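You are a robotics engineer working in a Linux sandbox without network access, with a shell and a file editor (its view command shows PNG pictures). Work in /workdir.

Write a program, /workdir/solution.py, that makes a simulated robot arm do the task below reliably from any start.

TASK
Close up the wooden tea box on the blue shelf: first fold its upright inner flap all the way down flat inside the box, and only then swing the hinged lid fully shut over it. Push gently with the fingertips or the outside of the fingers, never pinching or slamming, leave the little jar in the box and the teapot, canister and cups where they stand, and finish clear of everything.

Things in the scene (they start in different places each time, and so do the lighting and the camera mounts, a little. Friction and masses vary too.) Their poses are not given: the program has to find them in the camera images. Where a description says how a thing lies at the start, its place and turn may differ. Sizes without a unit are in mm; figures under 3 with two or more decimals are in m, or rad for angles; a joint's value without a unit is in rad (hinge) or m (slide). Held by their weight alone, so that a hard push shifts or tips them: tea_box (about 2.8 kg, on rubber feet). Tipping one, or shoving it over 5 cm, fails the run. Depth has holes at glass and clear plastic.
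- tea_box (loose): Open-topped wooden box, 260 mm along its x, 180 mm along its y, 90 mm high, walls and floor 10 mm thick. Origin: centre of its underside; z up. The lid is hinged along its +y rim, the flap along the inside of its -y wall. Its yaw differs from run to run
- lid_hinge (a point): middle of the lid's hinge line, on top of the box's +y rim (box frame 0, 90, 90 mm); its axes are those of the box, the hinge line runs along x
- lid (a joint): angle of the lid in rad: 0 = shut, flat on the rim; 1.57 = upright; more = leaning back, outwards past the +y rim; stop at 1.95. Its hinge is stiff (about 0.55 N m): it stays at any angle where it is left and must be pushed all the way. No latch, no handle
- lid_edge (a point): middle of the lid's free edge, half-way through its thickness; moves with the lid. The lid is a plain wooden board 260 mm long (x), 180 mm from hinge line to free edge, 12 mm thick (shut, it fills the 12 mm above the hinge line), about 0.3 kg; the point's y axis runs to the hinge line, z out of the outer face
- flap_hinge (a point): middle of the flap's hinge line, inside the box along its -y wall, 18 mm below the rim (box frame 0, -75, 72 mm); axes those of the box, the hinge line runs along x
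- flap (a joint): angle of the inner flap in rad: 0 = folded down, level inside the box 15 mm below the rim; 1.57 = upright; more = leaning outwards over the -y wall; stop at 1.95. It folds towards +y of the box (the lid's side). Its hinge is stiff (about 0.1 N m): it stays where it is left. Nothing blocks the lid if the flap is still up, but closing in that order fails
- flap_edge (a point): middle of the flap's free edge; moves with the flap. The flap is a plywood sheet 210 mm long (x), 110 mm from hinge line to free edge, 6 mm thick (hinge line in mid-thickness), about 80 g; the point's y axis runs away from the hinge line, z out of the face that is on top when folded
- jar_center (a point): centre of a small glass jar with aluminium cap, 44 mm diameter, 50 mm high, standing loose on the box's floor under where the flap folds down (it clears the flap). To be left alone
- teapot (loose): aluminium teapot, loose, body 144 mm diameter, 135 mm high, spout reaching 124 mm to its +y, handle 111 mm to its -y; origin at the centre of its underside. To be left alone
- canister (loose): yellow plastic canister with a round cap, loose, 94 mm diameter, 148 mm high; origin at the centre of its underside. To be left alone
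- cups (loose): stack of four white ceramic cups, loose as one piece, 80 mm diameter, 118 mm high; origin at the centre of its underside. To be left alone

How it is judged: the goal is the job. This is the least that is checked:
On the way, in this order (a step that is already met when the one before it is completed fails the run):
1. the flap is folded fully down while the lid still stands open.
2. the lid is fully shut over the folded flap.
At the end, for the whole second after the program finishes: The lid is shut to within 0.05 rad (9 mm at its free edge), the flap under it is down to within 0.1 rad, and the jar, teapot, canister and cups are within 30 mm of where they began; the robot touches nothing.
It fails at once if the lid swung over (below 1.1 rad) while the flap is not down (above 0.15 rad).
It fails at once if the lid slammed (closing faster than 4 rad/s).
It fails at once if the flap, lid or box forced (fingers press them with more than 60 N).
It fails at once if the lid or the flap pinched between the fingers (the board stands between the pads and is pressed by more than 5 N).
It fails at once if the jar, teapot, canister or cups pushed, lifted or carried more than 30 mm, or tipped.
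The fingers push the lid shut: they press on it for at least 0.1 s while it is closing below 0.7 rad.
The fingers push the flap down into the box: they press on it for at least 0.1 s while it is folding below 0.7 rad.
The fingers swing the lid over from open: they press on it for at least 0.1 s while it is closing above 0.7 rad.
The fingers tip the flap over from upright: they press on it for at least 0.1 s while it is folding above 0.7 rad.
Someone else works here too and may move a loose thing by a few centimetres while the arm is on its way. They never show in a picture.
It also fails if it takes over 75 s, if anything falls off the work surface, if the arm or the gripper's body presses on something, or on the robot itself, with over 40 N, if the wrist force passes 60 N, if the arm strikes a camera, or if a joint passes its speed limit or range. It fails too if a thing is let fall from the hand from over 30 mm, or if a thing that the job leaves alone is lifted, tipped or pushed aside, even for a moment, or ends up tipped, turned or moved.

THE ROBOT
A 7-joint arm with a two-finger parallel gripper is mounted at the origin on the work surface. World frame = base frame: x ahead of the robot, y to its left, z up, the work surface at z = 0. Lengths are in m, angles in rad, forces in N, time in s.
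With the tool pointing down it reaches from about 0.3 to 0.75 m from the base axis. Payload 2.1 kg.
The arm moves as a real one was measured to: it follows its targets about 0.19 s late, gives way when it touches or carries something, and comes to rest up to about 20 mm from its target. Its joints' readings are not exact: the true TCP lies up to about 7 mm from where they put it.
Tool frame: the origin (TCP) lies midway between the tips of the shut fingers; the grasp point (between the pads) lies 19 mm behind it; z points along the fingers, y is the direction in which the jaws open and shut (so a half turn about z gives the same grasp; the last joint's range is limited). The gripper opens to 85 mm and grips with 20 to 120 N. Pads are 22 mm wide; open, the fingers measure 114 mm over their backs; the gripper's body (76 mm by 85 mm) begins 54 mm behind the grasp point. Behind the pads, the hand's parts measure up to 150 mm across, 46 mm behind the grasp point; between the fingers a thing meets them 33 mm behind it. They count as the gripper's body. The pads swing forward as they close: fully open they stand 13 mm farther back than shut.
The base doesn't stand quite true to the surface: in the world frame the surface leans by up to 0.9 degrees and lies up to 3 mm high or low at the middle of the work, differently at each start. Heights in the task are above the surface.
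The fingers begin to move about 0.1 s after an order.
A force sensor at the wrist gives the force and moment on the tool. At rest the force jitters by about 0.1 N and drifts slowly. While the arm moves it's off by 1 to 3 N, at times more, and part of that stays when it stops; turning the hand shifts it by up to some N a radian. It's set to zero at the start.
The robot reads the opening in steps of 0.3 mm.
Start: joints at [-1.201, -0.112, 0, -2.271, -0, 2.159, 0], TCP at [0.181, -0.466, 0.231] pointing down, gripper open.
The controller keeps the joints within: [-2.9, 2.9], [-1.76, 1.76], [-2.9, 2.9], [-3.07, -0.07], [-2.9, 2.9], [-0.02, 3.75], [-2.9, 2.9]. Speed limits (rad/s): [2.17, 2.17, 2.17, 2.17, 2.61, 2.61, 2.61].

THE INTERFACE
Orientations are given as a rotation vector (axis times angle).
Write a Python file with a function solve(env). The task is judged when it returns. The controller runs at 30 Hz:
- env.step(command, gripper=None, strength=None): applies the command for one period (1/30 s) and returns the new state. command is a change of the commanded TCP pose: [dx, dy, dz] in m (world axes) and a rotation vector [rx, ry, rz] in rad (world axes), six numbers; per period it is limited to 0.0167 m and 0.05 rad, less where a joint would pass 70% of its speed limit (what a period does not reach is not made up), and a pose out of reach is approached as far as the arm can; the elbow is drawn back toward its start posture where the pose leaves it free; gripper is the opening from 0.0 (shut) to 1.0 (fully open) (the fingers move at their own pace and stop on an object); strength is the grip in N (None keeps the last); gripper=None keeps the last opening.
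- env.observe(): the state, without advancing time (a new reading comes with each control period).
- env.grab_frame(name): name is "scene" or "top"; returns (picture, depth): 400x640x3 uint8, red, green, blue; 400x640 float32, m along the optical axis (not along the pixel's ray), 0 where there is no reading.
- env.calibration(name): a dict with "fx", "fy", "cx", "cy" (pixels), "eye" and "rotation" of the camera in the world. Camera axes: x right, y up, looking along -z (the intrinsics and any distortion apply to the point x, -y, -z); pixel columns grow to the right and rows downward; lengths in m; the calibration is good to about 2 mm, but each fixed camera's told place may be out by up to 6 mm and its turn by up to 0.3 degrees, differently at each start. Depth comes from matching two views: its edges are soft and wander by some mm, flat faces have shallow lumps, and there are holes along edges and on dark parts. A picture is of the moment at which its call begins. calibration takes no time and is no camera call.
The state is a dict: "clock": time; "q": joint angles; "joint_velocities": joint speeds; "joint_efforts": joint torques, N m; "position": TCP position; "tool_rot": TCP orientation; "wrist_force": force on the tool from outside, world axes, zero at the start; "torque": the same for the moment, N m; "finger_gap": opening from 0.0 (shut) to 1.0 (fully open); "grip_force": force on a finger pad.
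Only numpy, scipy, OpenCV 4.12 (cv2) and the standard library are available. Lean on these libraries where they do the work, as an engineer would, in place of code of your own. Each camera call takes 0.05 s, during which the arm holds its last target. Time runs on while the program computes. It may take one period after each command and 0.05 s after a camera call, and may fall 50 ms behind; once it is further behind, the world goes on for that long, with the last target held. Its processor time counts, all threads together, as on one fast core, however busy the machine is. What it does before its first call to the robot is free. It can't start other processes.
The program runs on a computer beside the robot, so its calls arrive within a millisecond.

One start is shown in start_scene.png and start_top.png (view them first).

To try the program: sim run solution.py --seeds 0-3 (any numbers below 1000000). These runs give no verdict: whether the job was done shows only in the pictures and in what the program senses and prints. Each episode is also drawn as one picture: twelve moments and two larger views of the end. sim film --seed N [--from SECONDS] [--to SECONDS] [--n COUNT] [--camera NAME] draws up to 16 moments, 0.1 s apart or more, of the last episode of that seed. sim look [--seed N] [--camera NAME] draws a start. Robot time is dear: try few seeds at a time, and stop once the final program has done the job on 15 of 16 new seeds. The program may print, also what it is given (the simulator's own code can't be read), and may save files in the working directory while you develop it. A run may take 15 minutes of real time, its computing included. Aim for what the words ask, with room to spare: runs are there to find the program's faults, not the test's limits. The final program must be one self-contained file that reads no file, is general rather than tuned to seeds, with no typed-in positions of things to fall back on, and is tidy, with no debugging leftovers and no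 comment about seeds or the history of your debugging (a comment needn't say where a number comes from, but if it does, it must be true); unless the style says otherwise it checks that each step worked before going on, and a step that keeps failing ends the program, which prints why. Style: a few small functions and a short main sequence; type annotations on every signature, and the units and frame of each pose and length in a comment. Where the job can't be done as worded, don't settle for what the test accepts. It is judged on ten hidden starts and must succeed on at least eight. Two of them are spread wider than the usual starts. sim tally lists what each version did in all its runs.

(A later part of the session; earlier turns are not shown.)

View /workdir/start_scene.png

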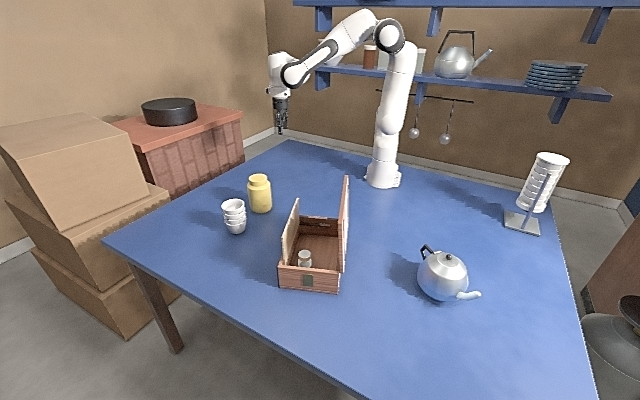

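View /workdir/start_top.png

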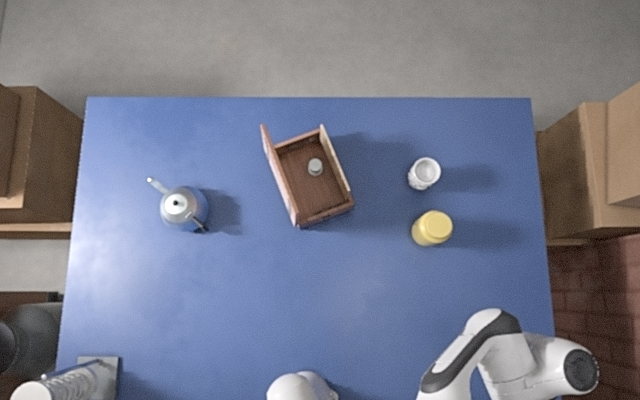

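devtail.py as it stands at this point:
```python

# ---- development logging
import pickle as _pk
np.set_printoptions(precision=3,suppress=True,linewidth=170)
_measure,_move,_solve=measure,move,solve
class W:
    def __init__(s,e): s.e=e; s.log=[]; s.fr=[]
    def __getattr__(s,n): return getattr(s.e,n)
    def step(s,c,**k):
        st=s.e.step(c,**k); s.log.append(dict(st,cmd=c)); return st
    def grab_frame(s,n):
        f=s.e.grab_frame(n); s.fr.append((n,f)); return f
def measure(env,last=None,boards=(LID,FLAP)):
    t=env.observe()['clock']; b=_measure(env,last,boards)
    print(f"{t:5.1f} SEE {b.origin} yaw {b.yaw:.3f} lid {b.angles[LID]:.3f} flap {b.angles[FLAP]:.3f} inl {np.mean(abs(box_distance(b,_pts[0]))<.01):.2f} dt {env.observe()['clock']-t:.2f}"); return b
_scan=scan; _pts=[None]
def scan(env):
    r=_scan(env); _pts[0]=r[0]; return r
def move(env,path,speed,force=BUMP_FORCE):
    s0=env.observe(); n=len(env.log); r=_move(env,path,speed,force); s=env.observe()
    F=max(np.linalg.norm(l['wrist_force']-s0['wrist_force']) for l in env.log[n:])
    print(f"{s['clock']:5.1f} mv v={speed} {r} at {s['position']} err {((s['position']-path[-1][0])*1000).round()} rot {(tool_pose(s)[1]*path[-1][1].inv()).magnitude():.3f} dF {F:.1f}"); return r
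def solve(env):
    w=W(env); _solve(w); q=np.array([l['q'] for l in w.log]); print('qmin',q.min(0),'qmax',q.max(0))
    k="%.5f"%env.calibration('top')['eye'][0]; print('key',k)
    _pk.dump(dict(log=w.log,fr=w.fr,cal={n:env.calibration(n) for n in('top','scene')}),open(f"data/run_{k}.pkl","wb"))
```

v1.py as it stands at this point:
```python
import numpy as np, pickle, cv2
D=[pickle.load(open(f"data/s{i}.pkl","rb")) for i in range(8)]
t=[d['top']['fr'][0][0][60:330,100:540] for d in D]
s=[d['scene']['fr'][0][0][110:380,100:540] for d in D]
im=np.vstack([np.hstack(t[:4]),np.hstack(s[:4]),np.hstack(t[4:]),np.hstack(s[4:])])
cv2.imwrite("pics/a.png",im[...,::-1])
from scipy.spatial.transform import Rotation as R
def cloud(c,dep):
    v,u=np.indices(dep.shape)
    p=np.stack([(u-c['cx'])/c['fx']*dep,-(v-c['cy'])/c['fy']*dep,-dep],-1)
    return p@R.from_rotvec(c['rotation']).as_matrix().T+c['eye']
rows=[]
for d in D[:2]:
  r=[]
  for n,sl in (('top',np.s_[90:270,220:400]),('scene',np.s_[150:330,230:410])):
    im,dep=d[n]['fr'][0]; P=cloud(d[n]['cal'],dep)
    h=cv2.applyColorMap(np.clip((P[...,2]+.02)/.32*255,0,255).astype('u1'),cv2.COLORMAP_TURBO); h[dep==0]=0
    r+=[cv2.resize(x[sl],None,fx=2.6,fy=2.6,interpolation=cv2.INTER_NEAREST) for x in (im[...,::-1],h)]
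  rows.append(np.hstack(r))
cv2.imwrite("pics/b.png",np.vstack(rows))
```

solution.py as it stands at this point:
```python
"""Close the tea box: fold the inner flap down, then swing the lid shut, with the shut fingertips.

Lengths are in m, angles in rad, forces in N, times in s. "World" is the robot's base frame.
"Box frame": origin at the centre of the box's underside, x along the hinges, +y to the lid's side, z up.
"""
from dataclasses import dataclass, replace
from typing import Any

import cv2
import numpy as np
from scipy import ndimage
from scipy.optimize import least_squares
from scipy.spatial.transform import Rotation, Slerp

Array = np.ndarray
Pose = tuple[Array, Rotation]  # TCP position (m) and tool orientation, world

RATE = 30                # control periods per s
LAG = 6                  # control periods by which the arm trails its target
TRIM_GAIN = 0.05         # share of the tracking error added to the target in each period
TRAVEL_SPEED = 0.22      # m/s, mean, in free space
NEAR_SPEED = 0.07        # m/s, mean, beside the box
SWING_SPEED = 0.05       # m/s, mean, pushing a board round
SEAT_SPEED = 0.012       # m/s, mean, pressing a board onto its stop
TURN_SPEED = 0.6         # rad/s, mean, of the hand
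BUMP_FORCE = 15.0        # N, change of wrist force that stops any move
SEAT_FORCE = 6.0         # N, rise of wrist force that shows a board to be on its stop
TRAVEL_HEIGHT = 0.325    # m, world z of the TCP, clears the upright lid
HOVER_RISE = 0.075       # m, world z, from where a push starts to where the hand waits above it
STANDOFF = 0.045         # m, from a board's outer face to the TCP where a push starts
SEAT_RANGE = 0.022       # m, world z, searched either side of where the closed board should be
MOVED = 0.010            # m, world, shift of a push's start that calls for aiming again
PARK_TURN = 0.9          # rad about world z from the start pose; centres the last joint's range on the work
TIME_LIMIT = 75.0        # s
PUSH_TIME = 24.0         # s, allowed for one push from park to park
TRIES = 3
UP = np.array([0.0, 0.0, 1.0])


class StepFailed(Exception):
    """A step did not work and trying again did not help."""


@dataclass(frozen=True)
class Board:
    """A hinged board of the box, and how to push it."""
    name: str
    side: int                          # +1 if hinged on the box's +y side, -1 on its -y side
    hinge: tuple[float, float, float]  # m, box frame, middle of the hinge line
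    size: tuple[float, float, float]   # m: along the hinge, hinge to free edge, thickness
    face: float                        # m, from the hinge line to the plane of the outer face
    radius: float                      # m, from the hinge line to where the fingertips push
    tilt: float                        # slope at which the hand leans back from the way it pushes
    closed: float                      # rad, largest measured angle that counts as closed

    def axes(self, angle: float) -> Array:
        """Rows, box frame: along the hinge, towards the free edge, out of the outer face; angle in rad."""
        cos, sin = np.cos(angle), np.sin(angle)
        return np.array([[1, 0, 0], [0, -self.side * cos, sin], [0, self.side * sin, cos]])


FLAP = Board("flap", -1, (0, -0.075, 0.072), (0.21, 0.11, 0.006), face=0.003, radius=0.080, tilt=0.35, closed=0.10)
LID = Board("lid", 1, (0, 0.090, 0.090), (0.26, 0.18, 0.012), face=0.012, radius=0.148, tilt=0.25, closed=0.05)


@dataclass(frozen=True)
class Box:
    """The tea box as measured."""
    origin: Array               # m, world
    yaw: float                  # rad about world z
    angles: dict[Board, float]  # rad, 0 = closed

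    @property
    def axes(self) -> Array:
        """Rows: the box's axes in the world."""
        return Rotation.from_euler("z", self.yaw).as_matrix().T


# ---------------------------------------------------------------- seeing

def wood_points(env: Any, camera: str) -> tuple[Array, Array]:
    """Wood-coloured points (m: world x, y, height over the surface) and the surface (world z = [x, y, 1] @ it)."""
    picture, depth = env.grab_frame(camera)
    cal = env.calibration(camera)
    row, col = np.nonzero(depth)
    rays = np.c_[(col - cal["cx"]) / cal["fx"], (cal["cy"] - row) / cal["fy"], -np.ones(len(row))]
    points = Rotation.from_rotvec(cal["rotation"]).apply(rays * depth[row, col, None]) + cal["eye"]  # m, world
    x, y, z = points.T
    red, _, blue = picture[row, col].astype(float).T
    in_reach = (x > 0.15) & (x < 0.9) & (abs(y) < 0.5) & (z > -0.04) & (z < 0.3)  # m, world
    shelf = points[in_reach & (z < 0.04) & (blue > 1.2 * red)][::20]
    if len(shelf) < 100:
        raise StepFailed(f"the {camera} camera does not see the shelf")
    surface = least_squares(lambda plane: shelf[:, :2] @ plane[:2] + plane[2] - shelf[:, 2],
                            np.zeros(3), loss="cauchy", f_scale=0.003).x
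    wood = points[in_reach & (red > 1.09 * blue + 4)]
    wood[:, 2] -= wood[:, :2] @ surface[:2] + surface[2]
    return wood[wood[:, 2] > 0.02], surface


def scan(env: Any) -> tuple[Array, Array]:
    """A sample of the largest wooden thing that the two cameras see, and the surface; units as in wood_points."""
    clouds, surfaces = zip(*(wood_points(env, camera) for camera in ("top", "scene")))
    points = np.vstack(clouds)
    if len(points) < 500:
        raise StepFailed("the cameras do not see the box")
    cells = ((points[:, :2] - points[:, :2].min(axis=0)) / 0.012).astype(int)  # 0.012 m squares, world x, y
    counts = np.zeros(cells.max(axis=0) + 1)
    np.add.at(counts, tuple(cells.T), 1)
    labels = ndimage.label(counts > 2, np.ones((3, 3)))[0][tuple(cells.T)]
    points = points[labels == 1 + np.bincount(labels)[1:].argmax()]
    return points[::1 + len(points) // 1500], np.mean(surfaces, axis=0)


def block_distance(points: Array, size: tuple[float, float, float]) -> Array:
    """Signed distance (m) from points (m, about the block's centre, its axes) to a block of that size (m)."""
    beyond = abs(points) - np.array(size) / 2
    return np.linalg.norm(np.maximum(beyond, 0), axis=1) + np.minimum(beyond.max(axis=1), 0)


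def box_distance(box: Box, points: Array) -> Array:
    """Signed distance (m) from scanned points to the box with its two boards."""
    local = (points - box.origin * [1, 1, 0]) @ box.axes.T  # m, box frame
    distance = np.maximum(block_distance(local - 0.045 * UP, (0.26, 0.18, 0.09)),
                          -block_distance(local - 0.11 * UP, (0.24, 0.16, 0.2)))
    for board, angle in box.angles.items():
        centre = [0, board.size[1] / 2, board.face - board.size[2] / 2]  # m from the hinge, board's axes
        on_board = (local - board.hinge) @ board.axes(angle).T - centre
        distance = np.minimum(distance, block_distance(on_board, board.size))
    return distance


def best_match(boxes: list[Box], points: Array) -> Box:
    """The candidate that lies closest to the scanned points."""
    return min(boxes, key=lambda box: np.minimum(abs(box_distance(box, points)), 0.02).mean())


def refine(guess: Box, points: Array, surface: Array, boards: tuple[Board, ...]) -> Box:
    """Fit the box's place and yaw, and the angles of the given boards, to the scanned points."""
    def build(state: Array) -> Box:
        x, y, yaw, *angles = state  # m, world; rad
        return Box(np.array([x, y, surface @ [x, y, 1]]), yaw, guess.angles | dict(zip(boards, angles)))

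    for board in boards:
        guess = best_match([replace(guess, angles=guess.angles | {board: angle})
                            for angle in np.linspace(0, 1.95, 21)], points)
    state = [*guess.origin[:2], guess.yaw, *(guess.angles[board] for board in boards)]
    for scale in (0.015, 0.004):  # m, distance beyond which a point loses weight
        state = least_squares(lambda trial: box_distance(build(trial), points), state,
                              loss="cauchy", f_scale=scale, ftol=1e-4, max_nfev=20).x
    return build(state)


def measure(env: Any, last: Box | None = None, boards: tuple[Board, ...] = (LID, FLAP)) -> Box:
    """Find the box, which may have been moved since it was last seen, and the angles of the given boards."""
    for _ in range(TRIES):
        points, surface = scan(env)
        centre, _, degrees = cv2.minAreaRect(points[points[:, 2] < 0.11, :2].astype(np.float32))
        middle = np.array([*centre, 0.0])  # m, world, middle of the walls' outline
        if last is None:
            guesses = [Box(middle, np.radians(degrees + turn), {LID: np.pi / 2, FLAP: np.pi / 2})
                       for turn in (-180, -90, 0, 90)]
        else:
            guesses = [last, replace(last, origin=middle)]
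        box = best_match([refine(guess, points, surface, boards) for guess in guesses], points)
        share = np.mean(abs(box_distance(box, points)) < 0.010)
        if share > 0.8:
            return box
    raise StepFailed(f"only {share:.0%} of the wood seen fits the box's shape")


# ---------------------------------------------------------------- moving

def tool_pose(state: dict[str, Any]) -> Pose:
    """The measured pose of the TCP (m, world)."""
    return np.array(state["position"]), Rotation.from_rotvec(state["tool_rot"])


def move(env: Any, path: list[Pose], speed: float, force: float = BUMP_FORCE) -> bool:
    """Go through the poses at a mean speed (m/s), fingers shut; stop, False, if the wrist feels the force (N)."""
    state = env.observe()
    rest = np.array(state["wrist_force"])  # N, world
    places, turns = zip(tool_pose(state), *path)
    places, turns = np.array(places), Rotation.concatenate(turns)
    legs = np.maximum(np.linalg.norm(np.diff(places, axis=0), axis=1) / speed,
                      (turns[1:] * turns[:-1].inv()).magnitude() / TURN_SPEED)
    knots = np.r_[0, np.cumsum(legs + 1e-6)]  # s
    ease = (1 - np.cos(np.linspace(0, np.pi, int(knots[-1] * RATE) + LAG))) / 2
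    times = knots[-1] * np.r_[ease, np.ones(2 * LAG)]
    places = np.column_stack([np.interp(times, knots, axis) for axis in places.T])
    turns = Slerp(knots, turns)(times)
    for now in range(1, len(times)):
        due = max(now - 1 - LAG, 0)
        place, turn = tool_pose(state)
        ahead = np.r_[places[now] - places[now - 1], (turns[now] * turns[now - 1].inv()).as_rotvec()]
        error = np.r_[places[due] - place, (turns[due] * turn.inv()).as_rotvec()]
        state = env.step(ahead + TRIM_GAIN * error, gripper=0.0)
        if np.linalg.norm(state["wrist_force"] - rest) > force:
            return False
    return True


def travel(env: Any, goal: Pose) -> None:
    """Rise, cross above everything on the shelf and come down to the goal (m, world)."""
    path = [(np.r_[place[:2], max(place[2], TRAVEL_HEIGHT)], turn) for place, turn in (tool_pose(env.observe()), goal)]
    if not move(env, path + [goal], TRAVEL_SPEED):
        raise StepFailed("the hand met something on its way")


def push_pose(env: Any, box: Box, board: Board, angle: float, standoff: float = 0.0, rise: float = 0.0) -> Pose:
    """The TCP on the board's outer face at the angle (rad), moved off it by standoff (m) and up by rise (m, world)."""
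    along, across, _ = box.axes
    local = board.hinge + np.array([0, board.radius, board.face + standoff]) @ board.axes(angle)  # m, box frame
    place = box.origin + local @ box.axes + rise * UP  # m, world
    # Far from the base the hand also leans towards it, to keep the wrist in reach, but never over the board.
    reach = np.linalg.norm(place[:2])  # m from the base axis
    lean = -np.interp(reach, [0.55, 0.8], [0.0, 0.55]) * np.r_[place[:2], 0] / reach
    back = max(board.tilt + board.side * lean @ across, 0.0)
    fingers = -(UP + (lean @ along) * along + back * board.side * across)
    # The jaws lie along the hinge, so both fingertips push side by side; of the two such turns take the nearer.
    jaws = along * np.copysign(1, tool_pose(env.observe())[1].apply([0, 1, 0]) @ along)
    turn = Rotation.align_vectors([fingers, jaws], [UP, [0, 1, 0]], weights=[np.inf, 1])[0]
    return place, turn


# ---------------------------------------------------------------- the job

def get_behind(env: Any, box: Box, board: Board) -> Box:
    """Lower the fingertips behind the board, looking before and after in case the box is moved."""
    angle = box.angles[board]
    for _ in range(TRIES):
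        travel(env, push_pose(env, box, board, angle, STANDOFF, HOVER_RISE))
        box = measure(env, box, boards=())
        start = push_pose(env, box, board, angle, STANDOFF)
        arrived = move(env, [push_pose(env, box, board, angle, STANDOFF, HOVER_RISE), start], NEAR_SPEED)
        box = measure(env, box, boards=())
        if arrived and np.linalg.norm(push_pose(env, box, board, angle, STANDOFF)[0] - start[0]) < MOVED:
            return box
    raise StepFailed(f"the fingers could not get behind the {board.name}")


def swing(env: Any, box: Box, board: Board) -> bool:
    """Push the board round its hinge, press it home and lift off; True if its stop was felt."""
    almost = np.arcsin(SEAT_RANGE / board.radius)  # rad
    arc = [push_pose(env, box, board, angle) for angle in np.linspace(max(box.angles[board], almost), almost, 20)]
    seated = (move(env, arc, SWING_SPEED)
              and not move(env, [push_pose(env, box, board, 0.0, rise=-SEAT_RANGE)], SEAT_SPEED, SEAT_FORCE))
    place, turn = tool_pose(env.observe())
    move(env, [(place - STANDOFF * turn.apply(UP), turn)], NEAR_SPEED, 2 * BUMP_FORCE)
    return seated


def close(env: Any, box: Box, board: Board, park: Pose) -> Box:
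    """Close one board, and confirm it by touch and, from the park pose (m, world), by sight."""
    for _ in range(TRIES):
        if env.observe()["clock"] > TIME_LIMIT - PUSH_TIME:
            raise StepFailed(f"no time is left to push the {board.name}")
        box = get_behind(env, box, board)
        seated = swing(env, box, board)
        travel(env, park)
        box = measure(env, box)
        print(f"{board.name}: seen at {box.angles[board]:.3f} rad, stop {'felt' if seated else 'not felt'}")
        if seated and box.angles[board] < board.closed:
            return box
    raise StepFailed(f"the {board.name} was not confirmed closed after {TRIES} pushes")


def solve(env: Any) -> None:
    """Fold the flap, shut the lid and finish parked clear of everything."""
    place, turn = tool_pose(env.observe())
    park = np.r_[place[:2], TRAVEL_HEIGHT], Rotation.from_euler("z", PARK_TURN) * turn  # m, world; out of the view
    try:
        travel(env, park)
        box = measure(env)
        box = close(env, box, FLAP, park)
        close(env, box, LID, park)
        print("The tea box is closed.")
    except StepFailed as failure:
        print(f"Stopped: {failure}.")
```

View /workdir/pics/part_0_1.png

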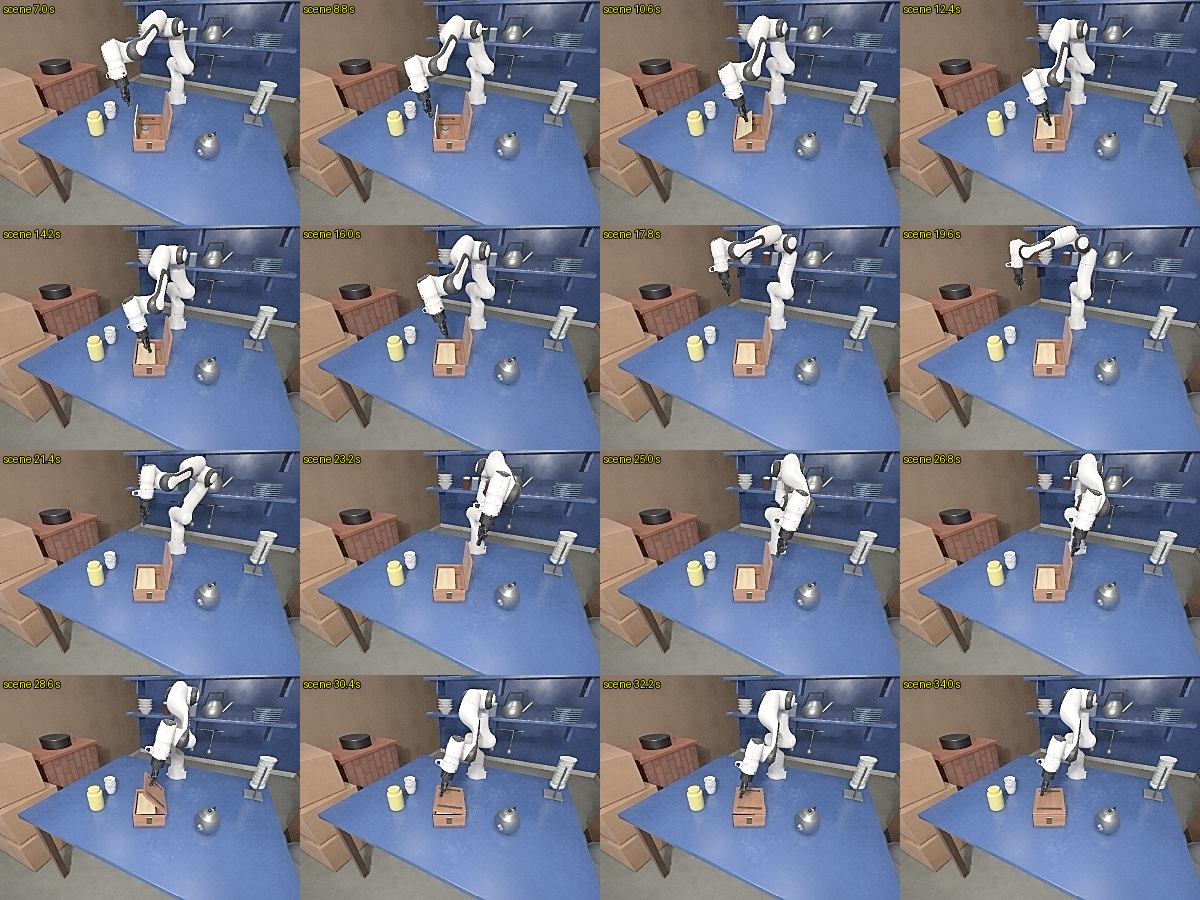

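```bash
cd /workdir; python3 - <<'E'
s=open('solution.py').read()
def rep(a,b):
    global s
    assert s.count(a)==1,a
    s=s.replace(a,b)
rep('''-> tuple[Array, Array]:
    """Wood-coloured points (m: world x, y, height over the surface) and the surface (world z = [x, y, 1] @ it)."""''','''-> Array:
    """Wood-coloured points that stand above the blue shelf (m: world x, world y, height over the shelf)."""''')
rep("wood[wood[:, 2] > 0.02], surface","wood[wood[:, 2] > 0.02]")
rep('''-> tuple[Array, Array]:
    """A sample of the largest wooden thing that the two cameras see, and the surface; units as in wood_points."""
    clouds, surfaces = zip(*(wood_points(env, camera) for camera in ("top", "scene")))
    points = np.vstack(clouds)''','''-> Array:
    """Points on the largest wooden thing in view (m: world x, world y, height over the shelf)."""
    points = np.vstack([wood_points(env, camera) for camera in ("top", "scene")])''')
rep(", np.mean(surfaces, axis=0)","")
rep("points: Array, surface: Array, boards","points: Array, boards")
rep("[x, y, surface @ [x, y, 1]]","[x, y, 0.0]")
rep("points, surface = scan(env)","points = scan(env)")
rep("refine(guess, points, surface, boards)","refine(guess, points, boards)")
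rep("box.origin * [1, 1, 0]","box.origin")
rep("origin: Array               # m, world","origin: Array               # m, world; z is 0, the shelf's true height being left to touch")
rep("""        box = measure(env, box)
""","""        box = measure(env, box, boards=(LID,) if board is LID else (LID, FLAP))
""")
open('solution.py','w').write(s)
E
sed -i 's/_pts\[0\]=r\[0\]/_pts[0]=r/' devtail.py
cat > off.py <<'E'
import pickle,glob,numpy as np,solution as S
from dataclasses import replace
rng=np.random.default_rng(0)
class E:
    def __init__(s,d,i): s.d=d;s.f=dict(d['fr'][2*i:2*i+2])
    def grab_frame(s,n): return s.f[n]
    def calibration(s,n): return s.d['cal'][n]
for f in sorted(glob.glob('data/run_*')):
    d=pickle.load(open(f,'rb'))
    if len(d['fr'])!=14: continue
    for i0,i in((0,1),(0,2),(3,4),(3,5)):
        b=S.measure(E(d,i),S.measure(E(d,i0)),()); er=[]
        for k in range(10):
            a=rng.uniform(0,7); g=replace(b,origin=b.origin+rng.uniform(.01,.07)*np.array([np.cos(a),np.sin(a),0]),yaw=b.yaw+rng.uniform(-.25,.25))
            try: r=S.measure(E(d,i),g,()); er.append((np.linalg.norm(r.origin-b.origin),abs(r.yaw-b.yaw)))
            except S.StepFailed: er.append((9,9))
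        print(f,i,np.max(er,0).round(4))
E
cat solution.py devtail.py > dev.py; sim run dev.py --seeds 2-7 > o.txt; grep -v "v=0.22 True\|v=0.07 True" o.txt; python3 off.py
```

```text
seed 2: ran (39.21 s, 0.97 s of it while the program computed)
  peaks (forces smoothed over 0.04 s; joint_speed as a share of its limit): {'wrist_N': 7.88, 'joint_speed': 0.32}
  printed:
      2.5 SEE [ 0.518 -0.004  0.   ] yaw -0.405 lid 1.507 flap 1.472 inl 0.96 dt 0.49
      6.5 SEE [ 0.526 -0.007  0.   ] yaw -0.407 lid 1.507 flap 1.472 inl 0.96 dt 0.22
      8.4 SEE [ 0.526 -0.007  0.   ] yaw -0.404 lid 1.507 flap 1.472 inl 0.97 dt 0.18
     11.9 mv v=0.05 True at [ 0.526 -0.005  0.097] err [0. 1. 0.] rot 0.008 dF 2.7
     13.9 mv v=0.012 False at [ 0.528 -0.002  0.079] err [ 0. -0. 26.] rot 0.007 dF 6.6
     19.1 SEE [ 0.527 -0.007  0.   ] yaw -0.407 lid 1.505 flap 0.036 inl 0.97 dt 0.25
    flap: seen at 0.036 rad, stop felt
     23.2 SEE [ 0.527 -0.007  0.   ] yaw -0.411 lid 1.505 flap 0.036 inl 0.97 dt 0.18
     25.1 SEE [ 0.527 -0.007  0.   ] yaw -0.406 lid 1.505 flap 0.036 inl 0.97 dt 0.18
     30.7 mv v=0.05 True at [ 0.504 -0.059  0.124] err [-1. -2.  0.] rot 0.004 dF 5.8
     32.7 mv v=0.012 False at [ 0.505 -0.061  0.105] err [ 0. -1. 25.] rot 0.013 dF 6.8
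     37.7 SEE [ 0.527 -0.007  0.   ] yaw -0.416 lid 0.003 flap 0.036 inl 1.00 dt 0.18
    lid: seen at 0.003 rad, stop felt
    The tea box is closed.
    qmin [-1.201 -0.479 -0.38  -2.395 -0.302  1.78  -1.866] qmax [ 0.169  0.198  0.463 -1.687  0.599  2.594  0.   ]
    key 0.28819
seed 3: ran (39.43 s, 0.92 s of it while the program computed)
  peaks (forces smoothed over 0.04 s; joint_speed as a share of its limit): {'wrist_N': 9.36, 'joint_speed': 0.54}
  printed:
      2.5 SEE [0.504 0.003 0.   ] yaw 0.091 lid 1.552 flap 1.670 inl 0.95 dt 0.49
      6.2 SEE [0.504 0.003 0.   ] yaw 0.088 lid 1.552 flap 1.670 inl 0.93 dt 0.15
      8.0 SEE [0.504 0.003 0.   ] yaw 0.090 lid 1.552 flap 1.670 inl 0.94 dt 0.16
     11.8 mv v=0.05 True at [0.501 0.007 0.097] err [-3.  3.  1.] rot 0.006 dF 2.8
     13.9 mv v=0.012 False at [0.502 0.008 0.076] err [-2.  0. 23.] rot 0.008 dF 6.1
     19.2 SEE [0.505 0.002 0.   ] yaw 0.098 lid 1.557 flap 0.024 inl 0.97 dt 0.25
    flap: seen at 0.024 rad, stop felt
     23.1 SEE [0.504 0.001 0.   ] yaw 0.099 lid 1.557 flap 0.024 inl 0.97 dt 0.17
     25.0 SEE [0.505 0.001 0.   ] yaw 0.102 lid 1.557 flap 0.024 inl 0.97 dt 0.16
     30.8 mv v=0.05 True at [ 0.51  -0.055  0.124] err [-0. -2.  0.] rot 0.008 dF 5.5
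     32.9 mv v=0.012 False at [ 0.511 -0.058  0.103] err [ 0. -2. 23.] rot 0.006 dF 6.8
     37.9 SEE [0.504 0.004 0.   ] yaw 0.080 lid 0.003 flap 0.024 inl 1.00 dt 0.17
    lid: seen at 0.003 rad, stop felt
    The tea box is closed.
    qmin [-1.201 -0.732 -0.678 -2.545 -0.404  1.715 -0.892] qmax [ 0.095  0.218  0.897 -1.902  0.461  2.488  1.985]
    key 0.28515
seed 4: ran (41.28 s, 0.84 s of it while the program computed)
  peaks (forces smoothed over 0.04 s; joint_speed as a share of its limit): {'wrist_N': 7.86, 'joint_speed': 0.32}
  printed:
      2.5 SEE [0.593 0.093 0.   ] yaw -0.413 lid 1.567 flap 1.717 inl 0.98 dt 0.42
      6.5 SEE [0.593 0.093 0.   ] yaw -0.412 lid 1.567 flap 1.717 inl 0.98 dt 0.16
      8.3 SEE [0.594 0.092 0.   ] yaw -0.415 lid 1.567 flap 1.717 inl 0.98 dt 0.18
     12.3 mv v=0.05 True at [0.596 0.094 0.098] err [2. 1. 1.] rot 0.008 dF 3.4
     14.3 mv v=0.012 False at [0.597 0.097 0.082] err [ 1. -0. 29.] rot 0.005 dF 6.2
     20.1 SEE [0.594 0.092 0.   ] yaw -0.416 lid 1.572 flap 0.015 inl 0.98 dt 0.23
    flap: seen at 0.015 rad, stop felt
     24.8 SEE [0.594 0.092 0.   ] yaw -0.409 lid 1.572 flap 0.015 inl 0.98 dt 0.16
     26.7 SEE [0.594 0.091 0.   ] yaw -0.408 lid 1.572 flap 0.015 inl 0.97 dt 0.16
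     32.5 mv v=0.05 True at [0.571 0.041 0.124] err [-1. -0.  0.] rot 0.005 dF 6.4
     34.2 mv v=0.012 False at [0.571 0.039 0.109] err [ 0.  1. 29.] rot 0.009 dF 6.3
     39.7 SEE [0.595 0.093 0.   ] yaw -0.421 lid 0.002 flap 0.015 inl 1.00 dt 0.19
    lid: seen at 0.002 rad, stop felt
    The tea box is closed.
    qmin [-1.201 -0.535 -0.435 -2.432 -0.335  1.798 -1.694] qmax [ 0.331  0.36   0.485 -1.504  0.653  2.766  0.   ]
    key 0.29289
seed 5: ran (40.37 s, 0.97 s of it while the program computed)
  peaks (forces smoothed over 0.04 s; joint_speed as a share of its limit): {'wrist_N': 7.83, 'joint_speed': 0.55}
  printed:
      2.5 SEE [0.516 0.121 0.   ] yaw -0.215 lid 1.507 flap 1.381 inl 0.97 dt 0.46
      6.5 SEE [0.515 0.121 0.   ] yaw -0.221 lid 1.507 flap 1.381 inl 0.97 dt 0.16
      8.4 SEE [0.515 0.121 0.   ] yaw -0.217 lid 1.507 flap 1.381 inl 0.97 dt 0.17
     11.8 mv v=0.05 True at [0.517 0.122 0.097] err [2. 0. 1.] rot 0.006 dF 3.0
     13.7 mv v=0.012 False at [0.518 0.126 0.08 ] err [ 2.  0. 27.] rot 0.010 dF 6.5
     19.5 SEE [0.516 0.122 0.   ] yaw -0.205 lid 1.484 flap 0.026 inl 0.97 dt 0.29
    flap: seen at 0.026 rad, stop felt
     24.0 SEE [0.516 0.123 0.   ] yaw -0.210 lid 1.484 flap 0.026 inl 0.97 dt 0.18
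     25.9 SEE [0.516 0.123 0.   ] yaw -0.216 lid 1.484 flap 0.026 inl 0.97 dt 0.17
     31.5 mv v=0.05 True at [0.503 0.067 0.124] err [-2. -2.  0.] rot 0.005 dF 5.9
     33.4 mv v=0.012 False at [0.503 0.065 0.106] err [-0. -1. 26.] rot 0.011 dF 6.3
     38.8 SEE [0.516 0.122 0.   ] yaw -0.220 lid 0.010 flap 0.026 inl 1.00 dt 0.17
    lid: seen at 0.010 rad, stop felt
    The tea box is closed.
    qmin [-1.201 -0.707 -0.81  -2.533 -0.396  1.742 -0.892] qmax [ 0.335  0.247  0.914 -1.661  0.599  2.619  2.426]
    key 0.29055
seed 6: ran (39.13 s, 0.83 s of it while the program computed)
  peaks (forces smoothed over 0.04 s; joint_speed as a share of its limit): {'wrist_N': 9.85, 'joint_speed': 0.58}
  printed:
      2.5 SEE [0.462 0.04  0.   ] yaw -0.123 lid 1.617 flap 1.632 inl 0.95 dt 0.46
      6.4 SEE [0.462 0.04  0.   ] yaw -0.118 lid 1.617 flap 1.632 inl 0.96 dt 0.17
      8.2 SEE [0.462 0.04  0.   ] yaw -0.123 lid 1.617 flap 1.632 inl 0.95 dt 0.16
     12.0 mv v=0.05 True at [0.459 0.043 0.097] err [-3.  2.  0.] rot 0.012 dF 3.0
     13.7 mv v=0.012 False at [0.46  0.045 0.082] err [-3. -0. 29.] rot 0.009 dF 6.6
     19.0 SEE [0.463 0.04  0.   ] yaw -0.117 lid 1.609 flap 0.030 inl 0.98 dt 0.26
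    flap: seen at 0.030 rad, stop felt
     23.1 SEE [0.463 0.04  0.   ] yaw -0.115 lid 1.609 flap 0.030 inl 0.98 dt 0.16
     25.0 SEE [0.463 0.04  0.   ] yaw -0.113 lid 1.609 flap 0.030 inl 0.97 dt 0.15
     30.9 mv v=0.05 True at [ 0.457 -0.017  0.124] err [-0. -2.  0.] rot 0.009 dF 5.9
     32.6 mv v=0.012 False at [ 0.456 -0.018  0.109] err [-0. -1. 29.] rot 0.010 dF 7.3
     37.6 SEE [0.463 0.041 0.   ] yaw -0.123 lid 0.006 flap 0.030 inl 1.00 dt 0.18
    lid: seen at 0.006 rad, stop felt
    The tea box is closed.
    qmin [-1.201 -0.762 -0.777 -2.566 -0.374  1.721 -0.892] qmax [ 0.203  0.064  0.941 -1.918  0.612  2.541  2.271]
    key 0.33131
seed 7: ran (45.84 s, 1.04 s of it while the program computed)
  peaks (forces smoothed over 0.04 s; joint_speed as a share of its limit): {'wrist_N': 10.06, 'joint_speed': 0.54}
  printed:
      2.5 SEE [0.557 0.142 0.   ] yaw -0.280 lid 1.772 flap 1.725 inl 0.97 dt 0.52
      6.7 SEE [0.549 0.144 0.   ] yaw -0.275 lid 1.772 flap 1.725 inl 0.97 dt 0.18
      8.7 SEE [0.549 0.144 0.   ] yaw -0.271 lid 1.772 flap 1.725 inl 0.97 dt 0.17
     12.6 mv v=0.05 True at [0.551 0.145 0.098] err [ 2. -0.  1.] rot 0.012 dF 3.3
     14.4 mv v=0.012 False at [0.552 0.147 0.083] err [ 1. -1. 30.] rot 0.007 dF 6.1
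     20.3 SEE [0.549 0.145 0.   ] yaw -0.275 lid 1.759 flap 0.007 inl 0.97 dt 0.23
    flap: seen at 0.007 rad, stop felt
     25.2 SEE [0.557 0.142 0.   ] yaw -0.274 lid 1.759 flap 0.007 inl 0.97 dt 0.18
     27.0 SEE [0.548 0.145 0.   ] yaw -0.267 lid 1.759 flap 0.007 inl 0.97 dt 0.16
     28.4 SEE [0.558 0.143 0.   ] yaw -0.274 lid 1.759 flap 0.007 inl 0.97 dt 0.15
     30.3 SEE [0.558 0.142 0.   ] yaw -0.273 lid 1.759 flap 0.007 inl 0.98 dt 0.16
     36.7 mv v=0.05 True at [0.543 0.088 0.124] err [-1. -2.  0.] rot 0.003 dF 5.7
     38.7 mv v=0.012 False at [0.543 0.086 0.109] err [ 0. -0. 29.] rot 0.005 dF 6.3
     44.3 SEE [0.556 0.143 0.   ] yaw -0.279 lid 0.009 flap 0.007 inl 1.00 dt 0.20
    lid: seen at 0.009 rad, stop felt
    The tea box is closed.
    qmin [-1.201 -0.67  -0.788 -2.513 -0.396  1.757 -0.892] qmax [ 0.528  0.376  0.871 -1.547  0.597  2.678  2.561]
    key 0.26794
seed 2 drawn, picture: /workdir/pics/film_16_2.png
seed 3 drawn, picture: /workdir/pics/film_16_3.png
seed 4 drawn, picture: /workdir/pics/film_16_4.png
seed 5 drawn, picture: /workdir/pics/film_16_5.png
seed 6 drawn, picture: /workdir/pics/film_16_6.png
seed 7 drawn, picture: /workdir/pics/film_16_7.png
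6 run
data/run_0.28515.pkl 1 [0. 0.]
data/run_0.28515.pkl 2 [0.     0.0002]
data/run_0.28515.pkl 4 [0.     0.0001]
data/run_0.28515.pkl 5 [0.0001 0.002 ]
data/run_0.28819.pkl 1 [0. 0.]
data/run_0.28819.pkl 2 [0. 0.]
data/run_0.28819.pkl 4 [0. 0.]
data/run_0.28819.pkl 5 [0. 0.]
data/run_0.29055.pkl 1 [0. 0.]
data/run_0.29055.pkl 2 [0.     0.0001]
data/run_0.29055.pkl 4 [0.0001 0.0019]
data/run_0.29055.pkl 5 [0.0001 0.0002]
data/run_0.29289.pkl 1 [0.0001 0.0001]
data/run_0.29289.pkl 2 [0.     0.0001]
data/run_0.29289.pkl 4 [0.0002 0.0002]
data/run_0.29289.pkl 5 [0.001  0.0003]
data/run_0.29652.pkl 1 [0. 0.]
data/run_0.29652.pkl 2 [0. 0.]
data/run_0.29652.pkl 4 [0. 0.]
data/run_0.29652.pkl 5 [0. 0.]
data/run_0.29807.pkl 1 [0. 0.]
data/run_0.29807.pkl 2 [0.0003 0.0003]
data/run_0.29807.pkl 4 [0. 0.]
data/run_0.29807.pkl 5 [0.0098 0.0003]
data/run_0.33131.pkl 1 [0. 0.]
data/run_0.33131.pkl 2 [0. 0.]
data/run_0.33131.pkl 4 [0. 0.]
data/run_0.33131.pkl 5 [0.     0.0001]
```

```bash
cd /workdir; python3 - <<'E'
s=open('solution.py').read()
def rep(a,b):
    global s
    assert s.count(a)==1,a
    s=s.replace(a,b)
rep("MOVED = 0.010            # m, world, shift of a push's start that calls for aiming again","MOVED = (0.025, 0.010)   # m, box frame x and y, shift of a push's start that calls for aiming again")
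rep("PARK_TURN = 0.9 ","PARK_TURN = 1.2 ")
rep("""        if arrived and np.linalg.norm(push_pose(env, box, board, angle, STANDOFF)[0] - start[0]) < MOVED:
""","""        shift = box.axes @ (push_pose(env, box, board, angle, STANDOFF)[0] - tool_pose(env.observe())[0])  # m, box frame
        if arrived and np.all(abs(shift) < AIM_SLACK):
""")
rep("MOVED = (0.025, 0.010)   # m, box frame x and y, shift of a push's start that calls for aiming again","AIM_SLACK = (0.030, 0.012, 0.010)  # m, box frame, how far the TCP may be from where a push should start")
rep("""        start = push_pose(env, box, board, angle, STANDOFF)
        arrived = move(env, [push_pose(env, box, board, angle, STANDOFF, HOVER_RISE), start], NEAR_SPEED)
""","""        arrived = move(env, [push_pose(env, box, board, angle, STANDOFF, rise) for rise in (HOVER_RISE, 0)], NEAR_SPEED)
""")
s=s.replace("shift = box.axes","miss = box.axes").replace("abs(shift)","abs(miss)")
open('solution.py','w').write(s)
import pickle,glob,cv2,numpy as np
r=[]
for f in sorted(glob.glob('data/run_*')):
    d=pickle.load(open(f,'rb')); a=d['fr'][0][1][0]; b=d['fr'][-2][1][0]
    r.append((a//2+b//2)[60:330,100:540,::-1])
cv2.imwrite('pics/a.png',np.vstack([np.hstack(r[:4]),np.hstack(r[4:8])]))
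E
cat > inject.py <<'E'
_m2=measure; _n=[0]
def measure(env,last=None,boards=(LID,FLAP)):
    b=_m2(env,last,boards); _n[0]+=1
    off={1:[.02,.04,0],2:[0,-.025,0]}.get(_n[0],[0,0,0])
    return replace(b,origin=b.origin+np.array(off)@b.axes)
_sw=swing; _c=[0]
def swing(env,box,board):
    if board is (FLAP if box.yaw>0 else LID) and not _c[0]:
        _c[0]=1; print("INJECT short push")
        move(env,[push_pose(env,box,board,a) for a in np.linspace(box.angles[board],.6,10)],SWING_SPEED); return False
    return _sw(env,box,board)
E
cat solution.py devtail.py inject.py > dev_inject.py; sim run dev_inject.py --seeds 0-1
```

View /workdir/pics/a.png

```text
seed 0: ran (57.58 s, 1.58 s of it while the program computed)
  peaks (forces smoothed over 0.04 s; joint_speed as a share of its limit): {'wrist_N': 8.8, 'joint_speed': 0.33}
  printed:
      3.0 mv v=0.22 True at [ 0.181 -0.465  0.325] err [0. 1. 0.] rot 0.001 dF 3.1
      3.0 SEE [ 0.604 -0.016  0.   ] yaw -0.487 lid 1.749 flap 1.577 inl 0.97 dt 0.52
      7.0 mv v=0.22 True at [ 0.588 -0.1    0.226] err [ 5. -1. -1.] rot 0.009 dF 5.1
      7.0 SEE [ 0.604 -0.015  0.   ] yaw -0.486 lid 1.749 flap 1.577 inl 0.98 dt 0.19
      9.8 mv v=0.07 True at [ 0.532 -0.147  0.152] err [-2. -1.  0.] rot 0.007 dF 2.4
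      9.8 SEE [ 0.604 -0.015  0.   ] yaw -0.486 lid 1.749 flap 1.577 inl 0.96 dt 0.22
     11.9 mv v=0.22 True at [ 0.545 -0.127  0.222] err [-2. -2. -4.] rot 0.025 dF 4.7
     11.9 SEE [ 0.604 -0.016  0.   ] yaw -0.494 lid 1.749 flap 1.577 inl 0.98 dt 0.18
     13.8 mv v=0.07 True at [ 0.543 -0.124  0.151] err [-2. -0. -1.] rot 0.002 dF 1.6
     13.8 SEE [ 0.604 -0.016  0.   ] yaw -0.491 lid 1.749 flap 1.577 inl 0.97 dt 0.19
     17.5 mv v=0.05 True at [ 0.604 -0.013  0.097] err [-1.  2.  0.] rot 0.014 dF 2.4
     19.4 mv v=0.012 False at [ 0.605 -0.011  0.083] err [-1.  0. 30.] rot 0.008 dF 6.2
     20.6 mv v=0.07 True at [ 0.603 -0.025  0.122] err [10. -1. -2.] rot 0.024 dF 8.7
     24.9 mv v=0.22 True at [ 0.182 -0.467  0.324] err [ 1. -1. -1.] rot 0.003 dF 5.2
     24.9 SEE [ 0.605 -0.016  0.   ] yaw -0.486 lid 1.751 flap 0.024 inl 0.97 dt 0.27
    flap: seen at 0.024 rad, stop felt
     29.4 mv v=0.22 True at [0.69  0.133 0.298] err [ 5. -3. -3.] rot 0.024 dF 4.2
     29.4 SEE [ 0.597 -0.012  0.   ] yaw -0.490 lid 1.751 flap 0.024 inl 0.97 dt 0.22
     31.4 mv v=0.07 True at [0.675 0.139 0.227] err [-4. -1.  2.] rot 0.007 dF 1.9
     31.4 SEE [ 0.605 -0.016  0.   ] yaw -0.502 lid 1.751 flap 0.024 inl 0.98 dt 0.17
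    INJECT short push
     36.4 mv v=0.05 True at [ 0.587 -0.039  0.186] err [-5. -0.  2.] rot 0.008 dF 6.5
     40.3 mv v=0.22 True at [ 0.185 -0.469  0.322] err [ 4. -3. -3.] rot 0.015 dF 4.5
     40.3 SEE [ 0.604 -0.016  0.   ] yaw -0.496 lid 0.554 flap 0.024 inl 0.97 dt 0.22
    lid: seen at 0.554 rad, stop not felt
     44.0 mv v=0.22 True at [ 0.603 -0.024  0.291] err [ 2. -2. -0.] rot 0.025 dF 4.0
     44.0 SEE [ 0.596 -0.013  0.   ] yaw -0.495 lid 0.554 flap 0.024 inl 0.96 dt 0.16
     46.0 mv v=0.07 True at [ 0.59  -0.018  0.217] err [-3. -0.  1.] rot 0.002 dF 1.9
     46.0 SEE [ 0.596 -0.012  0.   ] yaw -0.492 lid 0.554 flap 0.024 inl 0.95 dt 0.18
     48.8 mv v=0.05 True at [ 0.571 -0.059  0.124] err [1. 2. 0.] rot 0.003 dF 3.0
     50.9 mv v=0.012 False at [ 0.57  -0.061  0.109] err [ 1.  3. 29.] rot 0.004 dF 6.3
     52.1 mv v=0.07 True at [ 0.574 -0.054  0.147] err [ 1. -3. -5.] rot 0.017 dF 9.0
     56.0 mv v=0.22 True at [ 0.185 -0.469  0.322] err [ 4. -3. -3.] rot 0.014 dF 4.3
     56.0 SEE [ 0.596 -0.012  0.   ] yaw -0.483 lid 0.006 flap 0.024 inl 0.99 dt 0.21
    lid: seen at 0.006 rad, stop felt
    The tea box is closed.
    qmin [-1.201 -0.45  -0.438 -2.368 -0.347  1.822 -1.795] qmax [ 0.209  0.369  0.464 -1.526  0.631  2.714  0.   ]
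    key 0.29807
seed 1: ran (26.62 s, 1.02 s of it while the program computed)
  peaks (forces smoothed over 0.04 s; joint_speed as a share of its limit): {'wrist_N': 4.14, 'joint_speed': 0.45}
  printed:
      3.0 mv v=0.22 True at [ 0.181 -0.465  0.325] err [0. 1. 0.] rot 0.001 dF 3.4
      3.0 SEE [ 0.564 -0.002  0.   ] yaw 0.452 lid 1.642 flap 1.448 inl 0.93 dt 0.44
      7.1 mv v=0.22 True at [ 0.619 -0.059  0.231] err [ 5.  0. -1.] rot 0.023 dF 4.0
      7.1 SEE [ 0.564 -0.003  0.   ] yaw 0.451 lid 1.642 flap 1.448 inl 0.97 dt 0.17
      9.9 mv v=0.07 True at [ 0.625 -0.127  0.159] err [1. 0. 1.] rot 0.002 dF 2.1
      9.9 SEE [ 0.564 -0.003  0.   ] yaw 0.459 lid 1.642 flap 1.448 inl 0.93 dt 0.18
     11.9 mv v=0.22 True at [ 0.614 -0.104  0.228] err [-0.  0. -4.] rot 0.026 dF 5.8
     11.9 SEE [ 0.564 -0.003  0.   ] yaw 0.454 lid 1.642 flap 1.448 inl 0.96 dt 0.17
     13.7 mv v=0.07 True at [ 0.611 -0.104  0.157] err [-2.  0.  0.] rot 0.001 dF 2.2
     13.7 SEE [ 0.564 -0.003  0.   ] yaw 0.455 lid 1.642 flap 1.448 inl 0.96 dt 0.16
    INJECT short push
     16.7 mv v=0.05 True at [ 0.566 -0.012  0.122] err [-3.  1.  2.] rot 0.006 dF 3.3
     20.8 mv v=0.22 True at [ 0.18  -0.464  0.323] err [-1.  2. -2.] rot 0.009 dF 5.4
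     20.8 SEE [0.561 0.003 0.   ] yaw 0.454 lid 0.099 flap 0.554 inl 0.80 dt 0.25
    flap: seen at 0.554 rad, stop not felt
     24.8 mv v=0.22 True at [ 0.58  -0.026  0.229] err [ 4.  0. -1.] rot 0.024 dF 4.6
    Stopped: only 74% of the wood seen fits the box's shape.
    qmin [-1.201 -0.299 -0.392 -2.27  -0.105  1.677 -1.19 ] qmax [-0.262  0.409  0.379 -1.581  0.288  2.159  0.903]
    key 0.29652
seed 0 drawn, picture: /workdir/pics/film_18_0.png
seed 1 drawn, picture: /workdir/pics/film_18_1.png
2 run
```

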